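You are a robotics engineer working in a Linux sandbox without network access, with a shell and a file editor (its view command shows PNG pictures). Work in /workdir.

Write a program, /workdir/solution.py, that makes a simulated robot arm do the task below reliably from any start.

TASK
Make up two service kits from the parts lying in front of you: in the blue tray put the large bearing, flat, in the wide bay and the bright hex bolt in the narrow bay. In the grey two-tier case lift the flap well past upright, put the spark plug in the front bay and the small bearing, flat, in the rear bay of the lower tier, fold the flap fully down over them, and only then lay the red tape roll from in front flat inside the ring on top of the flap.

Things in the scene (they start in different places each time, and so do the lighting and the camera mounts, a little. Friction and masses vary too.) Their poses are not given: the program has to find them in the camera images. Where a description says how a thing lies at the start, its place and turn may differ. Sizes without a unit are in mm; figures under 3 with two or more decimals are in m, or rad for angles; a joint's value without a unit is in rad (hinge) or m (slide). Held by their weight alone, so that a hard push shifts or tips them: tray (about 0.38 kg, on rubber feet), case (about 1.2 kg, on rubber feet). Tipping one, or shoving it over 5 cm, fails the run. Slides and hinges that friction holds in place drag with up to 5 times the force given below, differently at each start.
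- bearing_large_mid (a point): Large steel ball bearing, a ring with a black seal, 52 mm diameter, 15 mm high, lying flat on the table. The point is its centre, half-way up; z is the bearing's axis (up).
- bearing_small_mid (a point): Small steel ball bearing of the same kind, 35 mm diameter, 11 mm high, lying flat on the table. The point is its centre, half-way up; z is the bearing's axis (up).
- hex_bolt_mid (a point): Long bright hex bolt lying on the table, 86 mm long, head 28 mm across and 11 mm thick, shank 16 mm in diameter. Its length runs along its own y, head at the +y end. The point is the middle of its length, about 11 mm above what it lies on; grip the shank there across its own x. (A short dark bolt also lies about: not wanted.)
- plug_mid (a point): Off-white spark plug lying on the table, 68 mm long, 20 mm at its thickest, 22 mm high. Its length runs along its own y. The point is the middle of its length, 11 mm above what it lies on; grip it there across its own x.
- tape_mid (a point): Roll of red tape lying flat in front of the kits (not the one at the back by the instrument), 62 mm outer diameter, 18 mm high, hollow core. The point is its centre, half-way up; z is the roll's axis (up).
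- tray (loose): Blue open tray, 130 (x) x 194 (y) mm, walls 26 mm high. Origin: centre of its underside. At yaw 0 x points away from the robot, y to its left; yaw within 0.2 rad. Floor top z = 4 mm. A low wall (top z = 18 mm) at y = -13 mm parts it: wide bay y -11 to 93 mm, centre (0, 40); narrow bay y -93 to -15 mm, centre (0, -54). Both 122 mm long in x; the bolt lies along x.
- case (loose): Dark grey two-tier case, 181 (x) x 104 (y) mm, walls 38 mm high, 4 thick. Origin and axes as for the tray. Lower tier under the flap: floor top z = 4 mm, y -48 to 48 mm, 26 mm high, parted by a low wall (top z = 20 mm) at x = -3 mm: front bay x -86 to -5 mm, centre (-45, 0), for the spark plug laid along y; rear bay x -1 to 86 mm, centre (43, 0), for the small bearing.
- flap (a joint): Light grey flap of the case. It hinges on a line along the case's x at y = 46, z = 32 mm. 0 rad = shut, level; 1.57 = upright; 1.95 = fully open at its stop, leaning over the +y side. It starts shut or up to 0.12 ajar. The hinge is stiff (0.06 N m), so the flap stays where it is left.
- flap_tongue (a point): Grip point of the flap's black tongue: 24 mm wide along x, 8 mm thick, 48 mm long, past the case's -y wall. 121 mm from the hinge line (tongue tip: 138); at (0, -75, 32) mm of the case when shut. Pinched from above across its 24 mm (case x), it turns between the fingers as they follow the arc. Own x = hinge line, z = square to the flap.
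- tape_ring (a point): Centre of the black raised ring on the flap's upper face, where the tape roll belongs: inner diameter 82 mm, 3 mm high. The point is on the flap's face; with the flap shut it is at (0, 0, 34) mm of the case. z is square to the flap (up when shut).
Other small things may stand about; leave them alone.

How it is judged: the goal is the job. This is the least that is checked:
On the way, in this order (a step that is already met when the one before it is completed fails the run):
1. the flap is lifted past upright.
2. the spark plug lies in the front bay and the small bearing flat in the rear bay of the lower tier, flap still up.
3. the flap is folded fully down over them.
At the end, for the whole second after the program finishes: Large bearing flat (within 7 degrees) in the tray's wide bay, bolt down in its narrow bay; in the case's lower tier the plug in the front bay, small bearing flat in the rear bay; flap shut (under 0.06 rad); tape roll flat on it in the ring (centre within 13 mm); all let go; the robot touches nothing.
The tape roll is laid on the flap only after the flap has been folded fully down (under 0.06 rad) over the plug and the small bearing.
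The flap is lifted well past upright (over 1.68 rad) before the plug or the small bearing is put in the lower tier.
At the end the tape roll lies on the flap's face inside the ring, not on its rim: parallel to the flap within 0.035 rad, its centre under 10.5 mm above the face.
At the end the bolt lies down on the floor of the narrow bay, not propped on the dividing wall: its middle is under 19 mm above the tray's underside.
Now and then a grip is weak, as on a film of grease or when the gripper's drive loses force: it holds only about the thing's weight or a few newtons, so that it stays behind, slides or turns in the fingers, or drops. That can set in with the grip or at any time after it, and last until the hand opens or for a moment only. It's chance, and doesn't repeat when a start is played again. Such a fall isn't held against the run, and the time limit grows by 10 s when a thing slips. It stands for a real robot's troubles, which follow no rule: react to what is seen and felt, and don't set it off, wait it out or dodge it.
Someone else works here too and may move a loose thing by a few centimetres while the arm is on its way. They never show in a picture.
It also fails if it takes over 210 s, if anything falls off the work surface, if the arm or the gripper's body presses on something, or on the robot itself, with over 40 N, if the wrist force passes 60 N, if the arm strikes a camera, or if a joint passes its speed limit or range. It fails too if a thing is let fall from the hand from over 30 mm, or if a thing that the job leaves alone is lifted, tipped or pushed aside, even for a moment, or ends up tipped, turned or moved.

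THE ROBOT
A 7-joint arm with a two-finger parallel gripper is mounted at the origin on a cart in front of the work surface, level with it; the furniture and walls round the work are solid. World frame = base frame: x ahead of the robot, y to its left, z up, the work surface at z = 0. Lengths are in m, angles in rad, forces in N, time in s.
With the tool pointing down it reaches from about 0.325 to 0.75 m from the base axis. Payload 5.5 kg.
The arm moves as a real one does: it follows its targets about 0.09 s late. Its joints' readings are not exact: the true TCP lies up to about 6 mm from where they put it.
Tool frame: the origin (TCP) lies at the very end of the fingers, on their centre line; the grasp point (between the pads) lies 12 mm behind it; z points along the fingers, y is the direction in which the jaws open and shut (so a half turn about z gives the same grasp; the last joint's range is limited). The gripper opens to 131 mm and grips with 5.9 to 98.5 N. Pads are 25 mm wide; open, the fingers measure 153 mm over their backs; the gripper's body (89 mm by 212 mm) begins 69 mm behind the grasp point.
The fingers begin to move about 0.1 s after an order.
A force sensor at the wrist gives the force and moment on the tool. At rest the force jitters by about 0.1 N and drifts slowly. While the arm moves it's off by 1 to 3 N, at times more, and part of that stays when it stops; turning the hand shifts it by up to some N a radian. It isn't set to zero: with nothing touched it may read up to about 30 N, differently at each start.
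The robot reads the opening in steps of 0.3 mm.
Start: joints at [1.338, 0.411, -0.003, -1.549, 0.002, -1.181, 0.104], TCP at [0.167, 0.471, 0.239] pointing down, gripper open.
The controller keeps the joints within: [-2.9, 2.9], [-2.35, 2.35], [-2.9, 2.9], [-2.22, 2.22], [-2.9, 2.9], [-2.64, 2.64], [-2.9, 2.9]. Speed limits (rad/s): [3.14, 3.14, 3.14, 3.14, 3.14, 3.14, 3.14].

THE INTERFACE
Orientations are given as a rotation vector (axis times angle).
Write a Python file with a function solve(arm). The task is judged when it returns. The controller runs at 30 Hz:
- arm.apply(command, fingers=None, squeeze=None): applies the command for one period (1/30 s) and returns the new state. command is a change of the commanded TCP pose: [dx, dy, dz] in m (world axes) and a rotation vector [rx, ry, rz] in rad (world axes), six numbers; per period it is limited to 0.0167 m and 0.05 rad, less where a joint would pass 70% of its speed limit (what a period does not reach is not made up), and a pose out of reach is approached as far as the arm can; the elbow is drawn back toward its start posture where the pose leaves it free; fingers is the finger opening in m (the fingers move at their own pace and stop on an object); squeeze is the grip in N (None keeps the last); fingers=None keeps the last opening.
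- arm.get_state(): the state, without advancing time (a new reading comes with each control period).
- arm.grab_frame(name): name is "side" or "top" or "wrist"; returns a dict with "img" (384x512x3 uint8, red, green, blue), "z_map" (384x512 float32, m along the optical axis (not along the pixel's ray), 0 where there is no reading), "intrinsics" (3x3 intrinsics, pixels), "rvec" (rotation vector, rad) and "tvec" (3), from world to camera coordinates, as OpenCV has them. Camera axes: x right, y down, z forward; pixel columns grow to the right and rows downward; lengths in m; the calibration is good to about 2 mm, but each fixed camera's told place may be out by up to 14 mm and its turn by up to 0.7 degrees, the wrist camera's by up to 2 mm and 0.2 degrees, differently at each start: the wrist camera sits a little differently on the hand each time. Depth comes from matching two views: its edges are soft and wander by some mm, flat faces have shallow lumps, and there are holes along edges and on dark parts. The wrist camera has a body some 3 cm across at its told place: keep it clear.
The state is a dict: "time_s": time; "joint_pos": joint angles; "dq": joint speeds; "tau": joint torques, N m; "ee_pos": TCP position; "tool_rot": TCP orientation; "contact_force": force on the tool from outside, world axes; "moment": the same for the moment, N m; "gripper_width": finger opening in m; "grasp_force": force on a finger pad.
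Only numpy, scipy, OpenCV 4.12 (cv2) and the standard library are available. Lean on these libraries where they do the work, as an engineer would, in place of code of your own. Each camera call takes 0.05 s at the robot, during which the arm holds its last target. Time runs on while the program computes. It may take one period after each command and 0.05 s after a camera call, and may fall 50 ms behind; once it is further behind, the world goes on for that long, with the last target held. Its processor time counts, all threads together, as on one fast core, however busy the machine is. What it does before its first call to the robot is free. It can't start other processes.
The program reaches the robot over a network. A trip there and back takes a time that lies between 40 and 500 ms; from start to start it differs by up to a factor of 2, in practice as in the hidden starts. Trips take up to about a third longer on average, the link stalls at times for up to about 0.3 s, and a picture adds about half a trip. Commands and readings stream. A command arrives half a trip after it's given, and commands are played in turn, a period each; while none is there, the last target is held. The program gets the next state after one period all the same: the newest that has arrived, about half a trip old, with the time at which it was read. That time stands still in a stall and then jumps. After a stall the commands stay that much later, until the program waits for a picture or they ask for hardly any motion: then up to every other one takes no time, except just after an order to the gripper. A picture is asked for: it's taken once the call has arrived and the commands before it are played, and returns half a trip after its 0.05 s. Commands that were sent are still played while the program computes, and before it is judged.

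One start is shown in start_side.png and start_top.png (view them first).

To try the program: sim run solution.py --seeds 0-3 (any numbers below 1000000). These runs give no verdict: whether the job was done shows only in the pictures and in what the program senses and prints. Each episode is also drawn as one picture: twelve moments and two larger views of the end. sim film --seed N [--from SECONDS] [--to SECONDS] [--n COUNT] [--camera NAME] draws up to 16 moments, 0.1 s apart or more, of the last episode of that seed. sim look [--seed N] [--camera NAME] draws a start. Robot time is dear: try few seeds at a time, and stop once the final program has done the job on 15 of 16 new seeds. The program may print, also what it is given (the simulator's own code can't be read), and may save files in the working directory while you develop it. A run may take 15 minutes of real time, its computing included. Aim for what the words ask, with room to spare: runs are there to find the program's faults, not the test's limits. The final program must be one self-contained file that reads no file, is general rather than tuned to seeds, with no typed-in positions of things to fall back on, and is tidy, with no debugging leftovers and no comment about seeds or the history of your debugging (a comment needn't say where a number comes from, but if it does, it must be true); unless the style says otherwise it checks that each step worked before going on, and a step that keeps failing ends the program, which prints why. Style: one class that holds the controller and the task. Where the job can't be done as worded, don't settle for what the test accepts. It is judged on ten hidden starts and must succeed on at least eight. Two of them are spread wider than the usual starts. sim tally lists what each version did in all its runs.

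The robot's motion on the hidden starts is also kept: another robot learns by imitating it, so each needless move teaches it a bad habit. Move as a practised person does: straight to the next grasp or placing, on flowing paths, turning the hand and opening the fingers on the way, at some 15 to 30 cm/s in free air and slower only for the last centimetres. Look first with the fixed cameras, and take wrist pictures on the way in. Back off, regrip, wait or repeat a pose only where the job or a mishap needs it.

View /workdir/start_side.png

View /workdir/start_top.png

```bash
cd /workdir; ls -la; sim --help; sim run --help; sim look --help; sim film --help; nproc; python3 -c "import numpy, scipy, cv2; print(numpy.__version__, scipy.__version__, cv2.__version__)"; python3 -c "import matplotlib"
```

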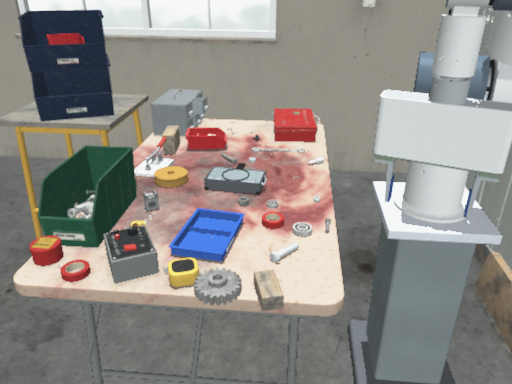

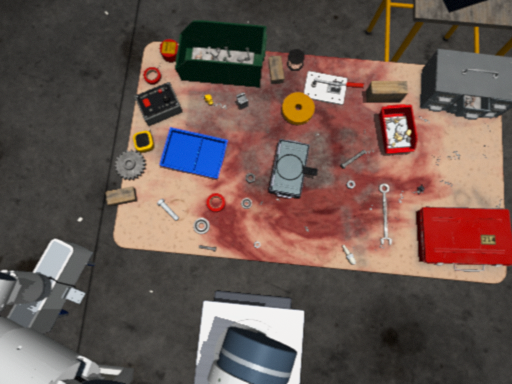

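```text
total 564
drwxr-xr-x  3 agent agent   4096 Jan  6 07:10 .
drwxr-xr-x 23 root  root    4096 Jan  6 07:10 ..
drwxr-xr-x  2 agent agent   4096 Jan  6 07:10 pics
-rw-r--r--  1 agent agent 268410 Jan  1  1970 start_side.png
-rw-r--r--  1 agent agent 293770 Jan  1  1970 start_top.png
usage: sim [-h] {run,look,film,tally} ...

positional arguments:
  {run,look,film,tally}

options:
  -h, --help            show this help message and exit
usage: sim run [-h] [--seeds SEEDS] [--film] program

positional arguments:
  program

options:
  -h, --help     show this help message and exit
  --seeds SEEDS
  --film
usage: sim look [-h] [--seed SEED] [--camera CAMERA]

options:
  -h, --help       show this help message and exit
  --seed SEED
  --camera CAMERA
usage: sim film [-h] [--seed SEED] [--from START] [--to STOP] [--n N]
                [--camera CAMERA]

options:
  -h, --help       show this help message and exit
  --seed SEED
  --from START
  --to STOP
  --n N
  --camera CAMERA
4
2.3.5 1.16.1 4.12.0
Traceback (most recent call last):
  File "<string>", line 1, in <module>
    import matplotlib
ModuleNotFoundError: No module named 'matplotlib'
```

```bash
cd /workdir; mkdir -p data; ls pics; cat > grab.py <<'E'
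import numpy as np, pickle, time, os
def solve(arm):
    s=arm.get_state(); print(s)
    d={'s':s}
    for n in ['top','side','wrist']:
        d[n]=arm.grab_frame(n); print(n, arm.get_state()['time_s'])
        print({k:v for k,v in d[n].items() if k not in('img','z_map')})
    i=0
    while os.path.exists(f'data/g{i}.pkl'): i+=1
    pickle.dump(d,open(f'data/g{i}.pkl','wb')); print('saved',i)
E
time sim run grab.py --seeds 0; sim look --seed 1 --camera wrist; ls pics data
```

```text
seed 0: ran (2.23 s)
  peaks (forces smoothed over 0.04 s; joint_speed as a share of its limit): {'wrist_N': 0.33, 'joint_speed': 0.0}
  printed:
    {'time_s': 0.0, 'joint_pos': array([ 1.33763988,  0.41815363, -0.00203819, -1.54927074,  0.00275832,
           -1.18110387,  0.10393911]), 'dq': array([-0.00192296, -0.002075  , -0.00238198,  0.00037191,  0.00012008,
            0.00187846,  0.00027409]), 'tau': array([ -0.26521722, -57.42984636,  -5.01088354,  29.74710807,
            -1.88928859,  -0.07403858,   0.06595441]), 'ee_pos': array([0.16581057, 0.47080777, 0.23491617]), 'tool_rot': array([ 2.5625739 ,  1.81166583, -0.00996109]), 'contact_force': array([  3.18261539,   6.15515315, -10.31231585]), 'moment': array([ 0.15608528, -0.1921488 , -0.06795393]), 'grasp_force': 0.0, 'gripper_width': 0.13116399999999998}
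    top 0.2167
    {'intrinsics': array([[412.94015202,   0.        , 251.13031966],
           [  0.        , 412.94015202, 193.46422434],
           [  0.        ,   0.        ,   1.        ]]), 'rvec': array([ 2.09854911, -2.11924911,  0.22851518]), 'tvec': array([0.05463755, 0.5279885 , 1.26346741])}
    side 0.5333
    {'intrinsics': array([[438.50486021,   0.        , 262.05757678],
           [  0.        , 438.50486021, 190.00657451],
           [  0.        ,   0.        ,   1.        ]]), 'rvec': array([ 0.13085364, -2.59395178,  1.65302317]), 'tvec': array([0.50501853, 0.0552983 , 1.32488405])}
    wrist 0.8167
    {'intrinsics': array([[385.03663593,   0.        , 257.25333057],
           [  0.        , 385.03663593, 196.17656584],
           [  0.        ,   0.        ,   1.        ]]), 'rvec': array([-2.8279935 ,  0.48643766,  0.07127265]), 'tvec': array([0.01300739, 0.4439368 , 0.55814956])}
    saved 0
1 run
picture: /workdir/pics/look_1.png
data:
g0.pkl

pics:
look_1.png

real	0m6.500s
user	0m0.015s
sys	0m0.011s
```

```bash
cd /workdir; sim run grab.py --seeds 1-11 | grep -E "seed|saved|top|side|wrist 0|wrist 1"; ls pics; cat > v.py <<'E'
import pickle,numpy as np,cv2,sys
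from scipy.spatial.transform import Rotation as R
def cloud(f):
    K=f['intrinsics'];z=f['z_map'];v,u=np.mgrid[:384,:512]
    P=np.stack([(u-K[0,2])/K[0,0]*z,(v-K[1,2])/K[1,1]*z,z],-1)
    Rm=R.from_rotvec(f['rvec']).as_matrix()
    return (P-f['tvec'])@Rm
def ortho(f,z=0.0,res=0.001,x=(0.25,0.85),y=(-0.5,0.5),img=None):
    X,Y=np.meshgrid(np.arange(x[1],x[0],-res),np.arange(y[1],y[0],-res),indexing='ij')
    P=np.stack([X,Y,np.full_like(X,z)],-1)@R.from_rotvec(f['rvec']).as_matrix().T+f['tvec']
    K=f['intrinsics'];u=P[...,0]/P[...,2]*K[0,0]+K[0,2];v=P[...,1]/P[...,2]*K[1,1]+K[1,2]
    return cv2.remap(f['img'] if img is None else img,u.astype('f4'),v.astype('f4'),cv2.INTER_CUBIC)
if __name__=='__main__':
    ims=[]
    for i in range(12):
        d=pickle.load(open(f'data/g{i}.pkl','rb'))
        o=ortho(d['top'],0.005,0.001,(0.27,0.77),(-0.45,0.45)); cv2.putText(o,str(i),(5,30),0,1,(0,255,0),2)
        ims.append(o)
        for n in ['top','side','wrist']:
            f=d[n];Rm=R.from_rotvec(f['rvec']).as_matrix();c=-Rm.T@f['tvec']
            if n=='wrist':
                T=R.from_rotvec(d['s']['tool_rot']).as_matrix()
                print(n,(T.T@(c-d['s']['ee_pos'])).round(4),(T.T@Rm.T).round(3).tolist())
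            else: print(i,n,c.round(3),Rm[2].round(3))
    for k in range(2):
        cv2.imwrite(f'o{k}.png',np.vstack([np.hstack(ims[k*6+j*2:k*6+j*2+2]) for j in range(3)])[...,::-1])
E
python3 v.py
```

View /workdir/o0.png

View /workdir/o1.png

View /workdir/pics/look_1.png

```text
seed 1: ran (2.31 s)
    top 0.25
    side 0.55
    wrist 0.8667
    saved 1
seed 2: ran (2.5 s)
    top 0.3
    side 0.6917
    wrist 1.0833
    saved 3
seed 3: ran (2.15 s)
    top 0.2083
    side 0.4583
    wrist 0.775
    saved 2
seed 4: ran (2.4 s)
    top 0.275
    side 0.6833
    wrist 1.0083
    saved 4
seed 5: ran (2.43 s)
    top 0.4083
    side 0.7333
    wrist 1.0417
    saved 6
seed 6: ran (2.42 s)
    top 0.2417
    side 0.65
    wrist 0.95
    saved 5
seed 7: ran (2.28 s)
    top 0.25
    side 0.5667
    wrist 0.8917
    saved 7
seed 8: ran (2.58 s)
    top 0.3083
    side 0.725
    wrist 1.175
    saved 8
seed 9: ran (2.14 s)
    top 0.225
    side 0.5083
    wrist 0.725
    saved 10
seed 10: ran (2.25 s)
    top 0.2167
    side 0.5417
    wrist 0.8417
    saved 9
seed 11: ran (2.25 s)
    top 0.2417
    side 0.5167
    wrist 0.8583
    saved 11
look_1.png
0 top [0.248 0.053 1.347] [ 0.213 -0.003 -0.977]
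0 side [0.374 1.224 0.613] [ 0.099 -0.901 -0.422]
wrist [ 0.0787 -0.0108 -0.1819] [[-0.001, -0.964, -0.265], [1.0, -0.001, -0.002], [0.002, -0.265, 0.964]]
1 top [0.238 0.045 1.336] [ 0.189 -0.001 -0.982]
1 side [0.391 1.228 0.637] [ 0.079 -0.897 -0.435]
wrist [ 0.0787 -0.0108 -0.1819] [[-0.001, -0.964, -0.265], [1.0, -0.001, -0.002], [0.002, -0.265, 0.964]]
2 top [0.245 0.034 1.367] [ 0.196 -0.002 -0.981]
2 side [0.373 1.229 0.632] [ 0.108 -0.895 -0.432]
wrist [ 0.0787 -0.0108 -0.1819] [[-0.001, -0.964, -0.265], [1.0, -0.001, -0.002], [0.002, -0.265, 0.964]]
3 top [0.231 0.034 1.374] [ 0.212  0.004 -0.977]
3 side [0.399 1.228 0.634] [ 0.105 -0.894 -0.436]
wrist [ 0.0786 -0.0108 -0.1819] [[-0.001, -0.964, -0.265], [1.0, -0.001, -0.002], [0.002, -0.265, 0.964]]
4 top [0.241 0.042 1.329] [ 0.214 -0.009 -0.977]
4 side [0.38  1.227 0.638] [ 0.109 -0.898 -0.427]
wrist [ 0.0787 -0.0108 -0.1819] [[-0.001, -0.964, -0.265], [1.0, -0.001, -0.002], [0.002, -0.265, 0.964]]
5 top [0.223 0.024 1.368] [ 0.207  0.002 -0.978]
5 side [0.373 1.226 0.643] [ 0.101 -0.889 -0.446]
wrist [ 0.0787 -0.0108 -0.1819] [[-0.001, -0.964, -0.265], [1.0, -0.001, -0.002], [0.002, -0.265, 0.964]]
6 top [0.218 0.041 1.361] [ 0.221 -0.006 -0.975]
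6 side [0.398 1.217 0.627] [ 0.084 -0.894 -0.441]
wrist [ 0.0787 -0.0108 -0.1819] [[-0.001, -0.964, -0.265], [1.0, -0.001, -0.002], [0.002, -0.265, 0.964]]
7 top [0.237 0.05  1.335] [ 0.204 -0.026 -0.979]
7 side [0.374 1.209 0.612] [ 0.108 -0.901 -0.419]
wrist [ 0.0787 -0.0108 -0.1819] [[-0.001, -0.964, -0.265], [1.0, -0.001, -0.002], [0.002, -0.265, 0.964]]
8 top [0.217 0.044 1.361] [ 0.226 -0.016 -0.974]
8 side [0.4   1.228 0.636] [ 0.092 -0.898 -0.431]
wrist [ 0.0786 -0.0108 -0.1819] [[-0.001, -0.964, -0.265], [1.0, -0.0, -0.002], [0.002, -0.265, 0.964]]
9 top [0.231 0.032 1.368] [ 0.206 -0.009 -0.978]
9 side [0.388 1.251 0.618] [ 0.089 -0.902 -0.422]
wrist [ 0.0787 -0.0108 -0.1819] [[-0.001, -0.964, -0.265], [1.0, -0.001, -0.002], [0.002, -0.265, 0.964]]
10 top [0.221 0.041 1.364] [ 0.226  0.012 -0.974]
10 side [0.391 1.207 0.617] [ 0.109 -0.888 -0.447]
wrist [ 0.0786 -0.0108 -0.1819] [[-0.001, -0.964, -0.265], [1.0, -0.001, -0.002], [0.002, -0.265, 0.964]]
11 top [0.215 0.039 1.337] [ 0.228  0.001 -0.974]
11 side [0.382 1.22  0.627] [ 0.114 -0.9   -0.421]
wrist [ 0.0787 -0.0108 -0.182 ] [[-0.001, -0.964, -0.265], [1.0, -0.001, -0.002], [0.002, -0.265, 0.964]]
```

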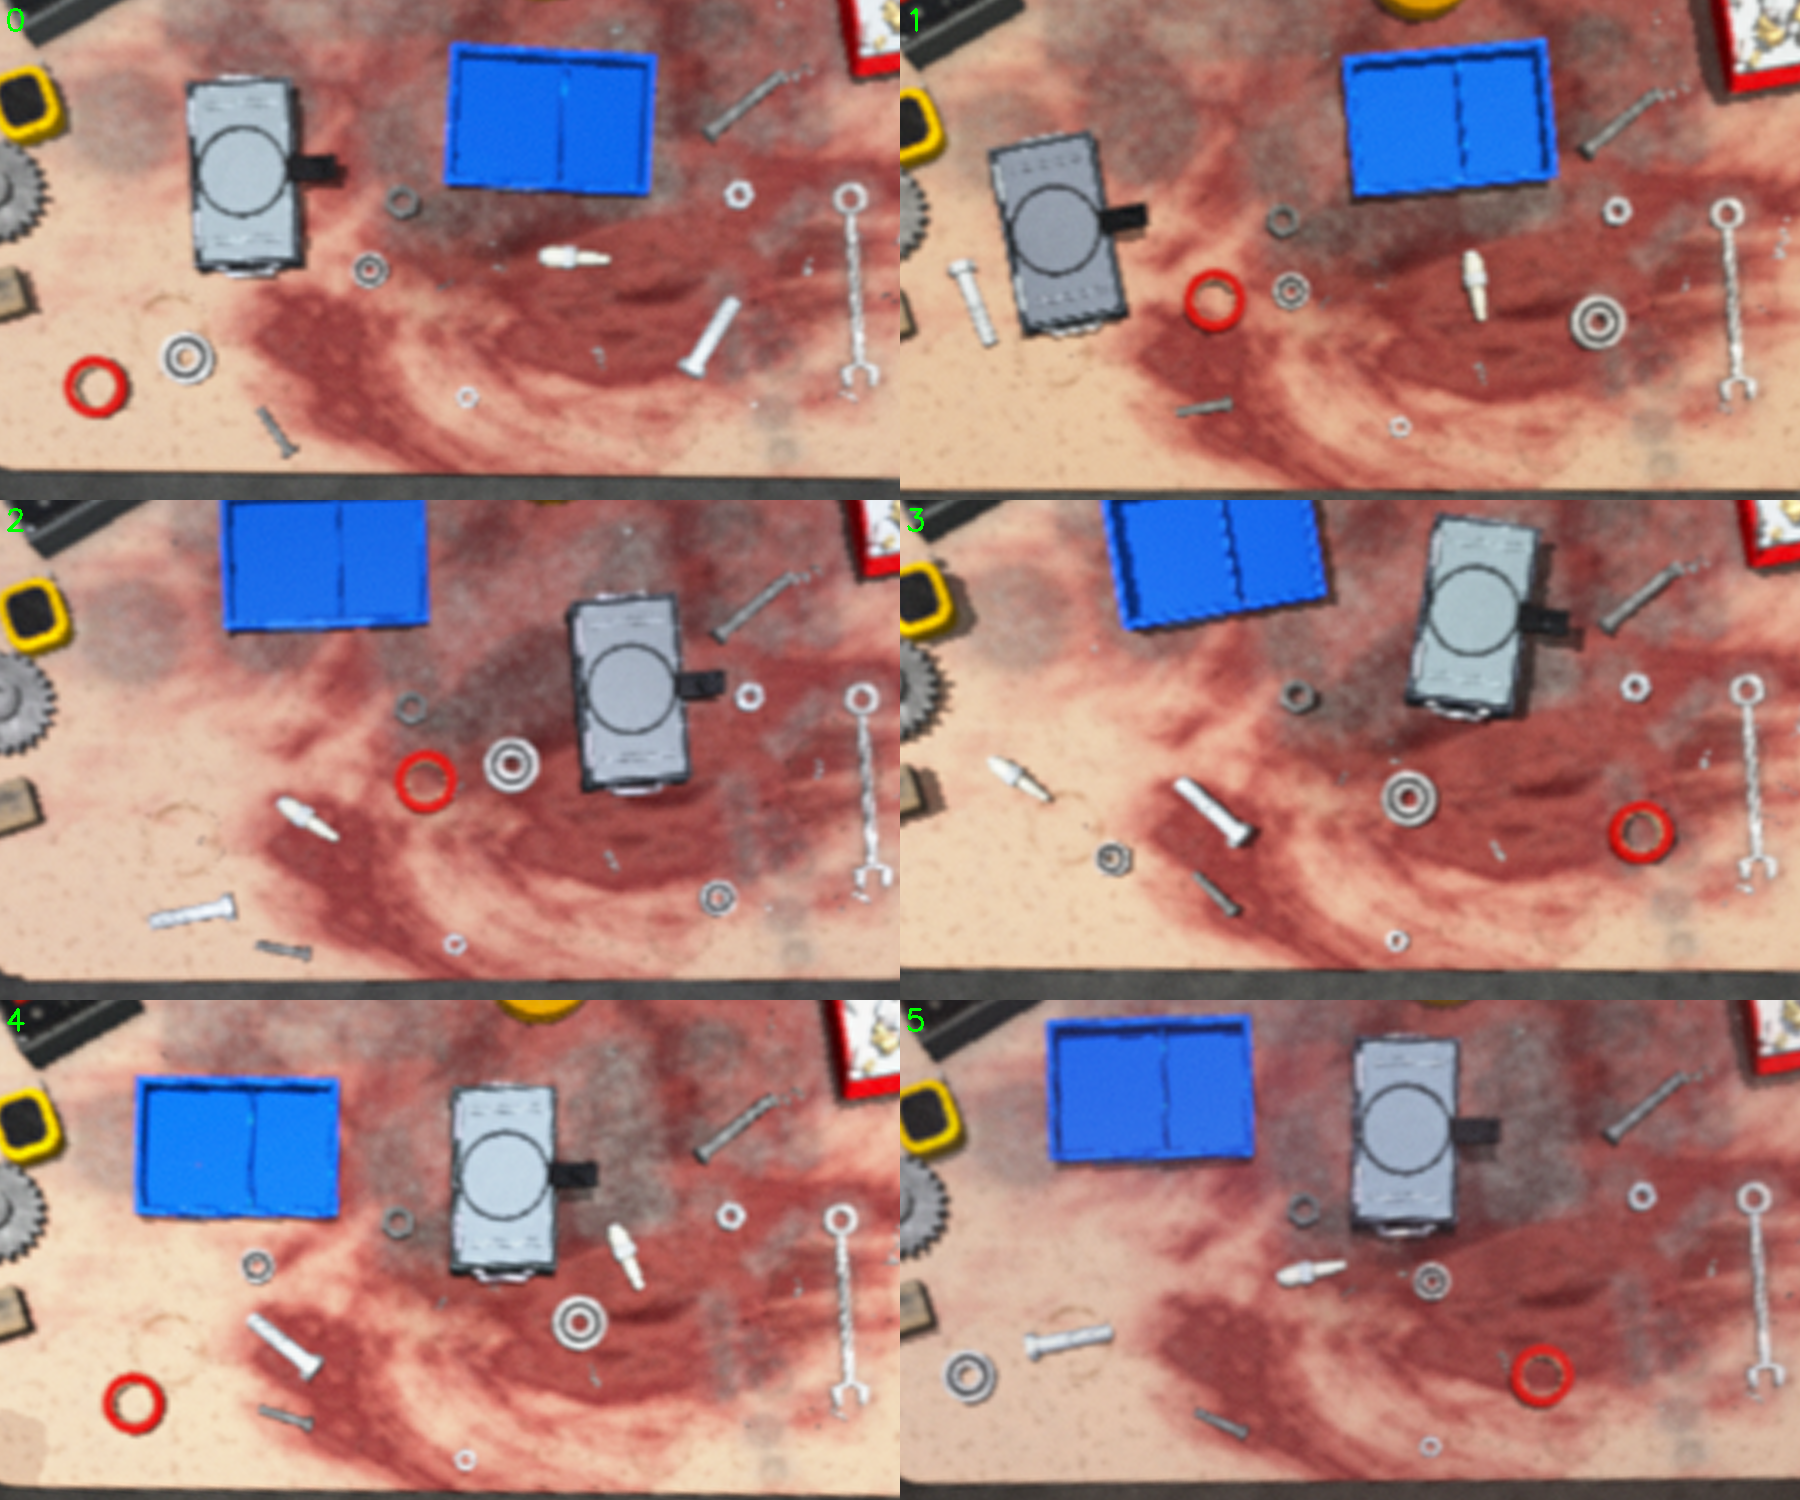

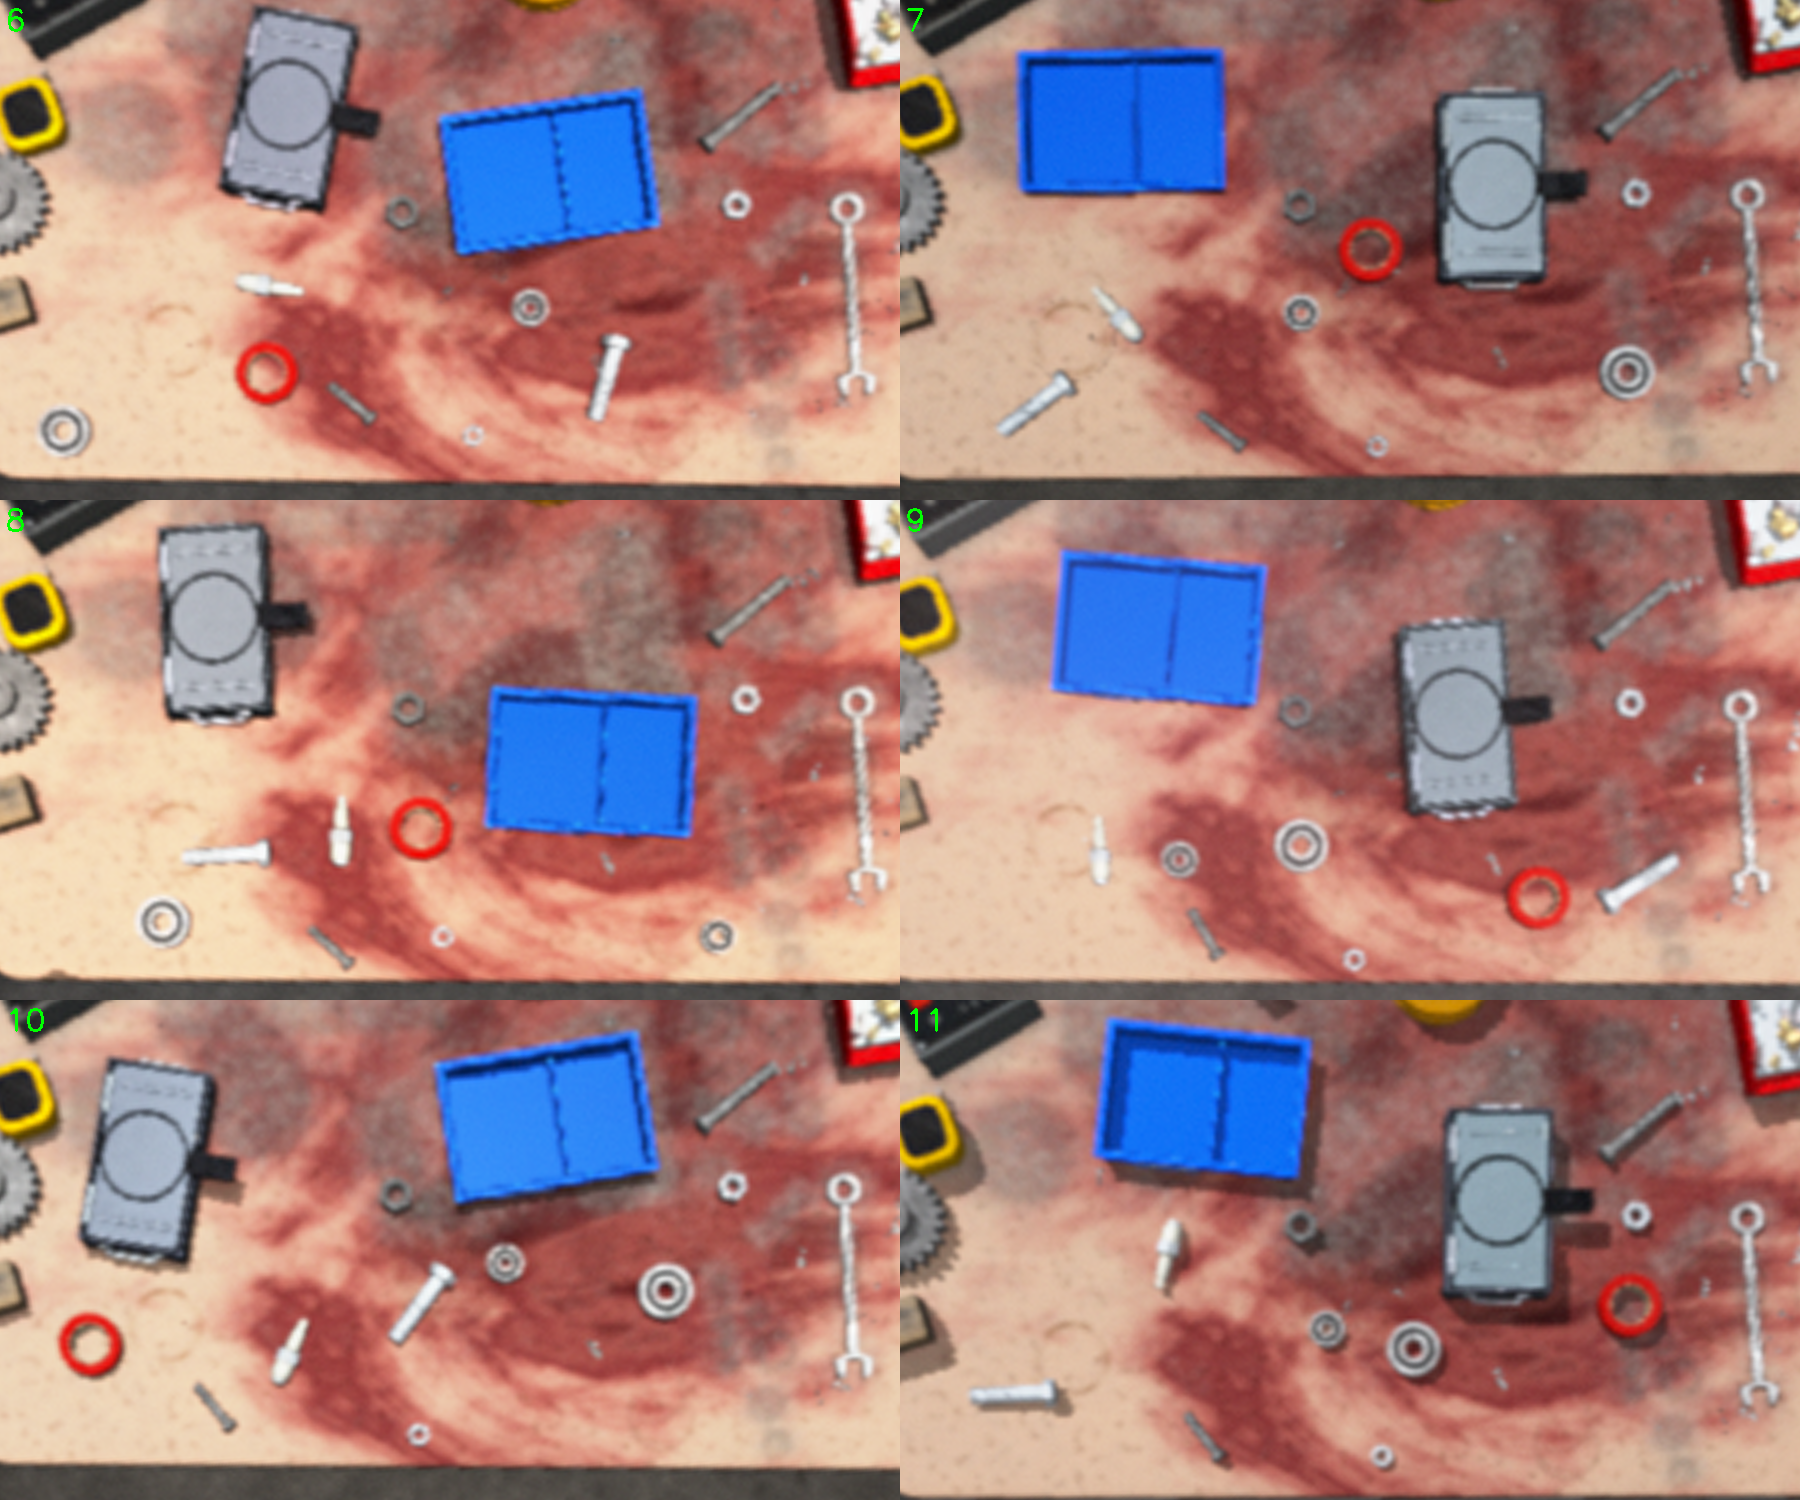

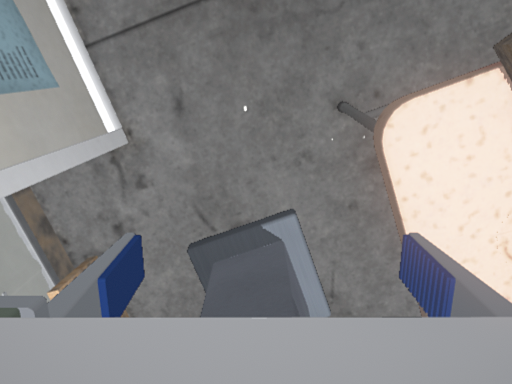

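```bash
cd /workdir; cat > v2.py <<'E'
from v import *
ims=[]
for i in [0,3,9]:
    d=pickle.load(open(f'data/g{i}.pkl','rb'))
    for n in ['top','side']:
        f=d[n];P=cloud(f);z=P[...,2]
        ok=(f['z_map']>0)&(P[...,0]>.3)&(P[...,0]<.8)&(abs(P[...,1])<.45)&(abs(z)<.04)
        p=P[ok];m=np.ones(len(p),bool)
        for k in range(6):
            A=np.c_[p[:,:2],np.ones(len(p))];c=np.linalg.lstsq(A[m],p[m,2],rcond=None)[0];r=p[:,2]-A@c;m=abs(r)<2.2*r[m].std()
        print(i,n,c,r[m].std())
        h=z-P[...,0]*c[0]-P[...,1]*c[1]-c[2]
        im=cv2.applyColorMap(np.clip((h+.01)/.05*255,0,255).astype('u1'),cv2.COLORMAP_TURBO);im[f['z_map']==0]=0
        ims.append(ortho(f,0.005,0.001,(0.27,0.77),(-0.45,0.45),im))
cv2.imwrite('o0.png',np.vstack([np.hstack(ims[j*2:j*2+2]) for j in range(3)]))
E
python3 v2.py
```

View /workdir/o0.png

```text
0 top [-0.00159121  0.00087764  0.01027553] 0.0030509549324059925
0 side [-0.01030488  0.00530461 -0.01062616] 0.0024165537612735617
3 top [0.00731989 0.00439881 0.0020893 ] 0.0031414089647770586
3 side [ 0.01102028  0.00969134 -0.01968657] 0.0023827656075095863
9 top [-0.00140047  0.01158465 -0.00439159] 0.003186382551748981
9 side [-0.00579152  0.00720606 -0.00720011] 0.002241756579634793
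```

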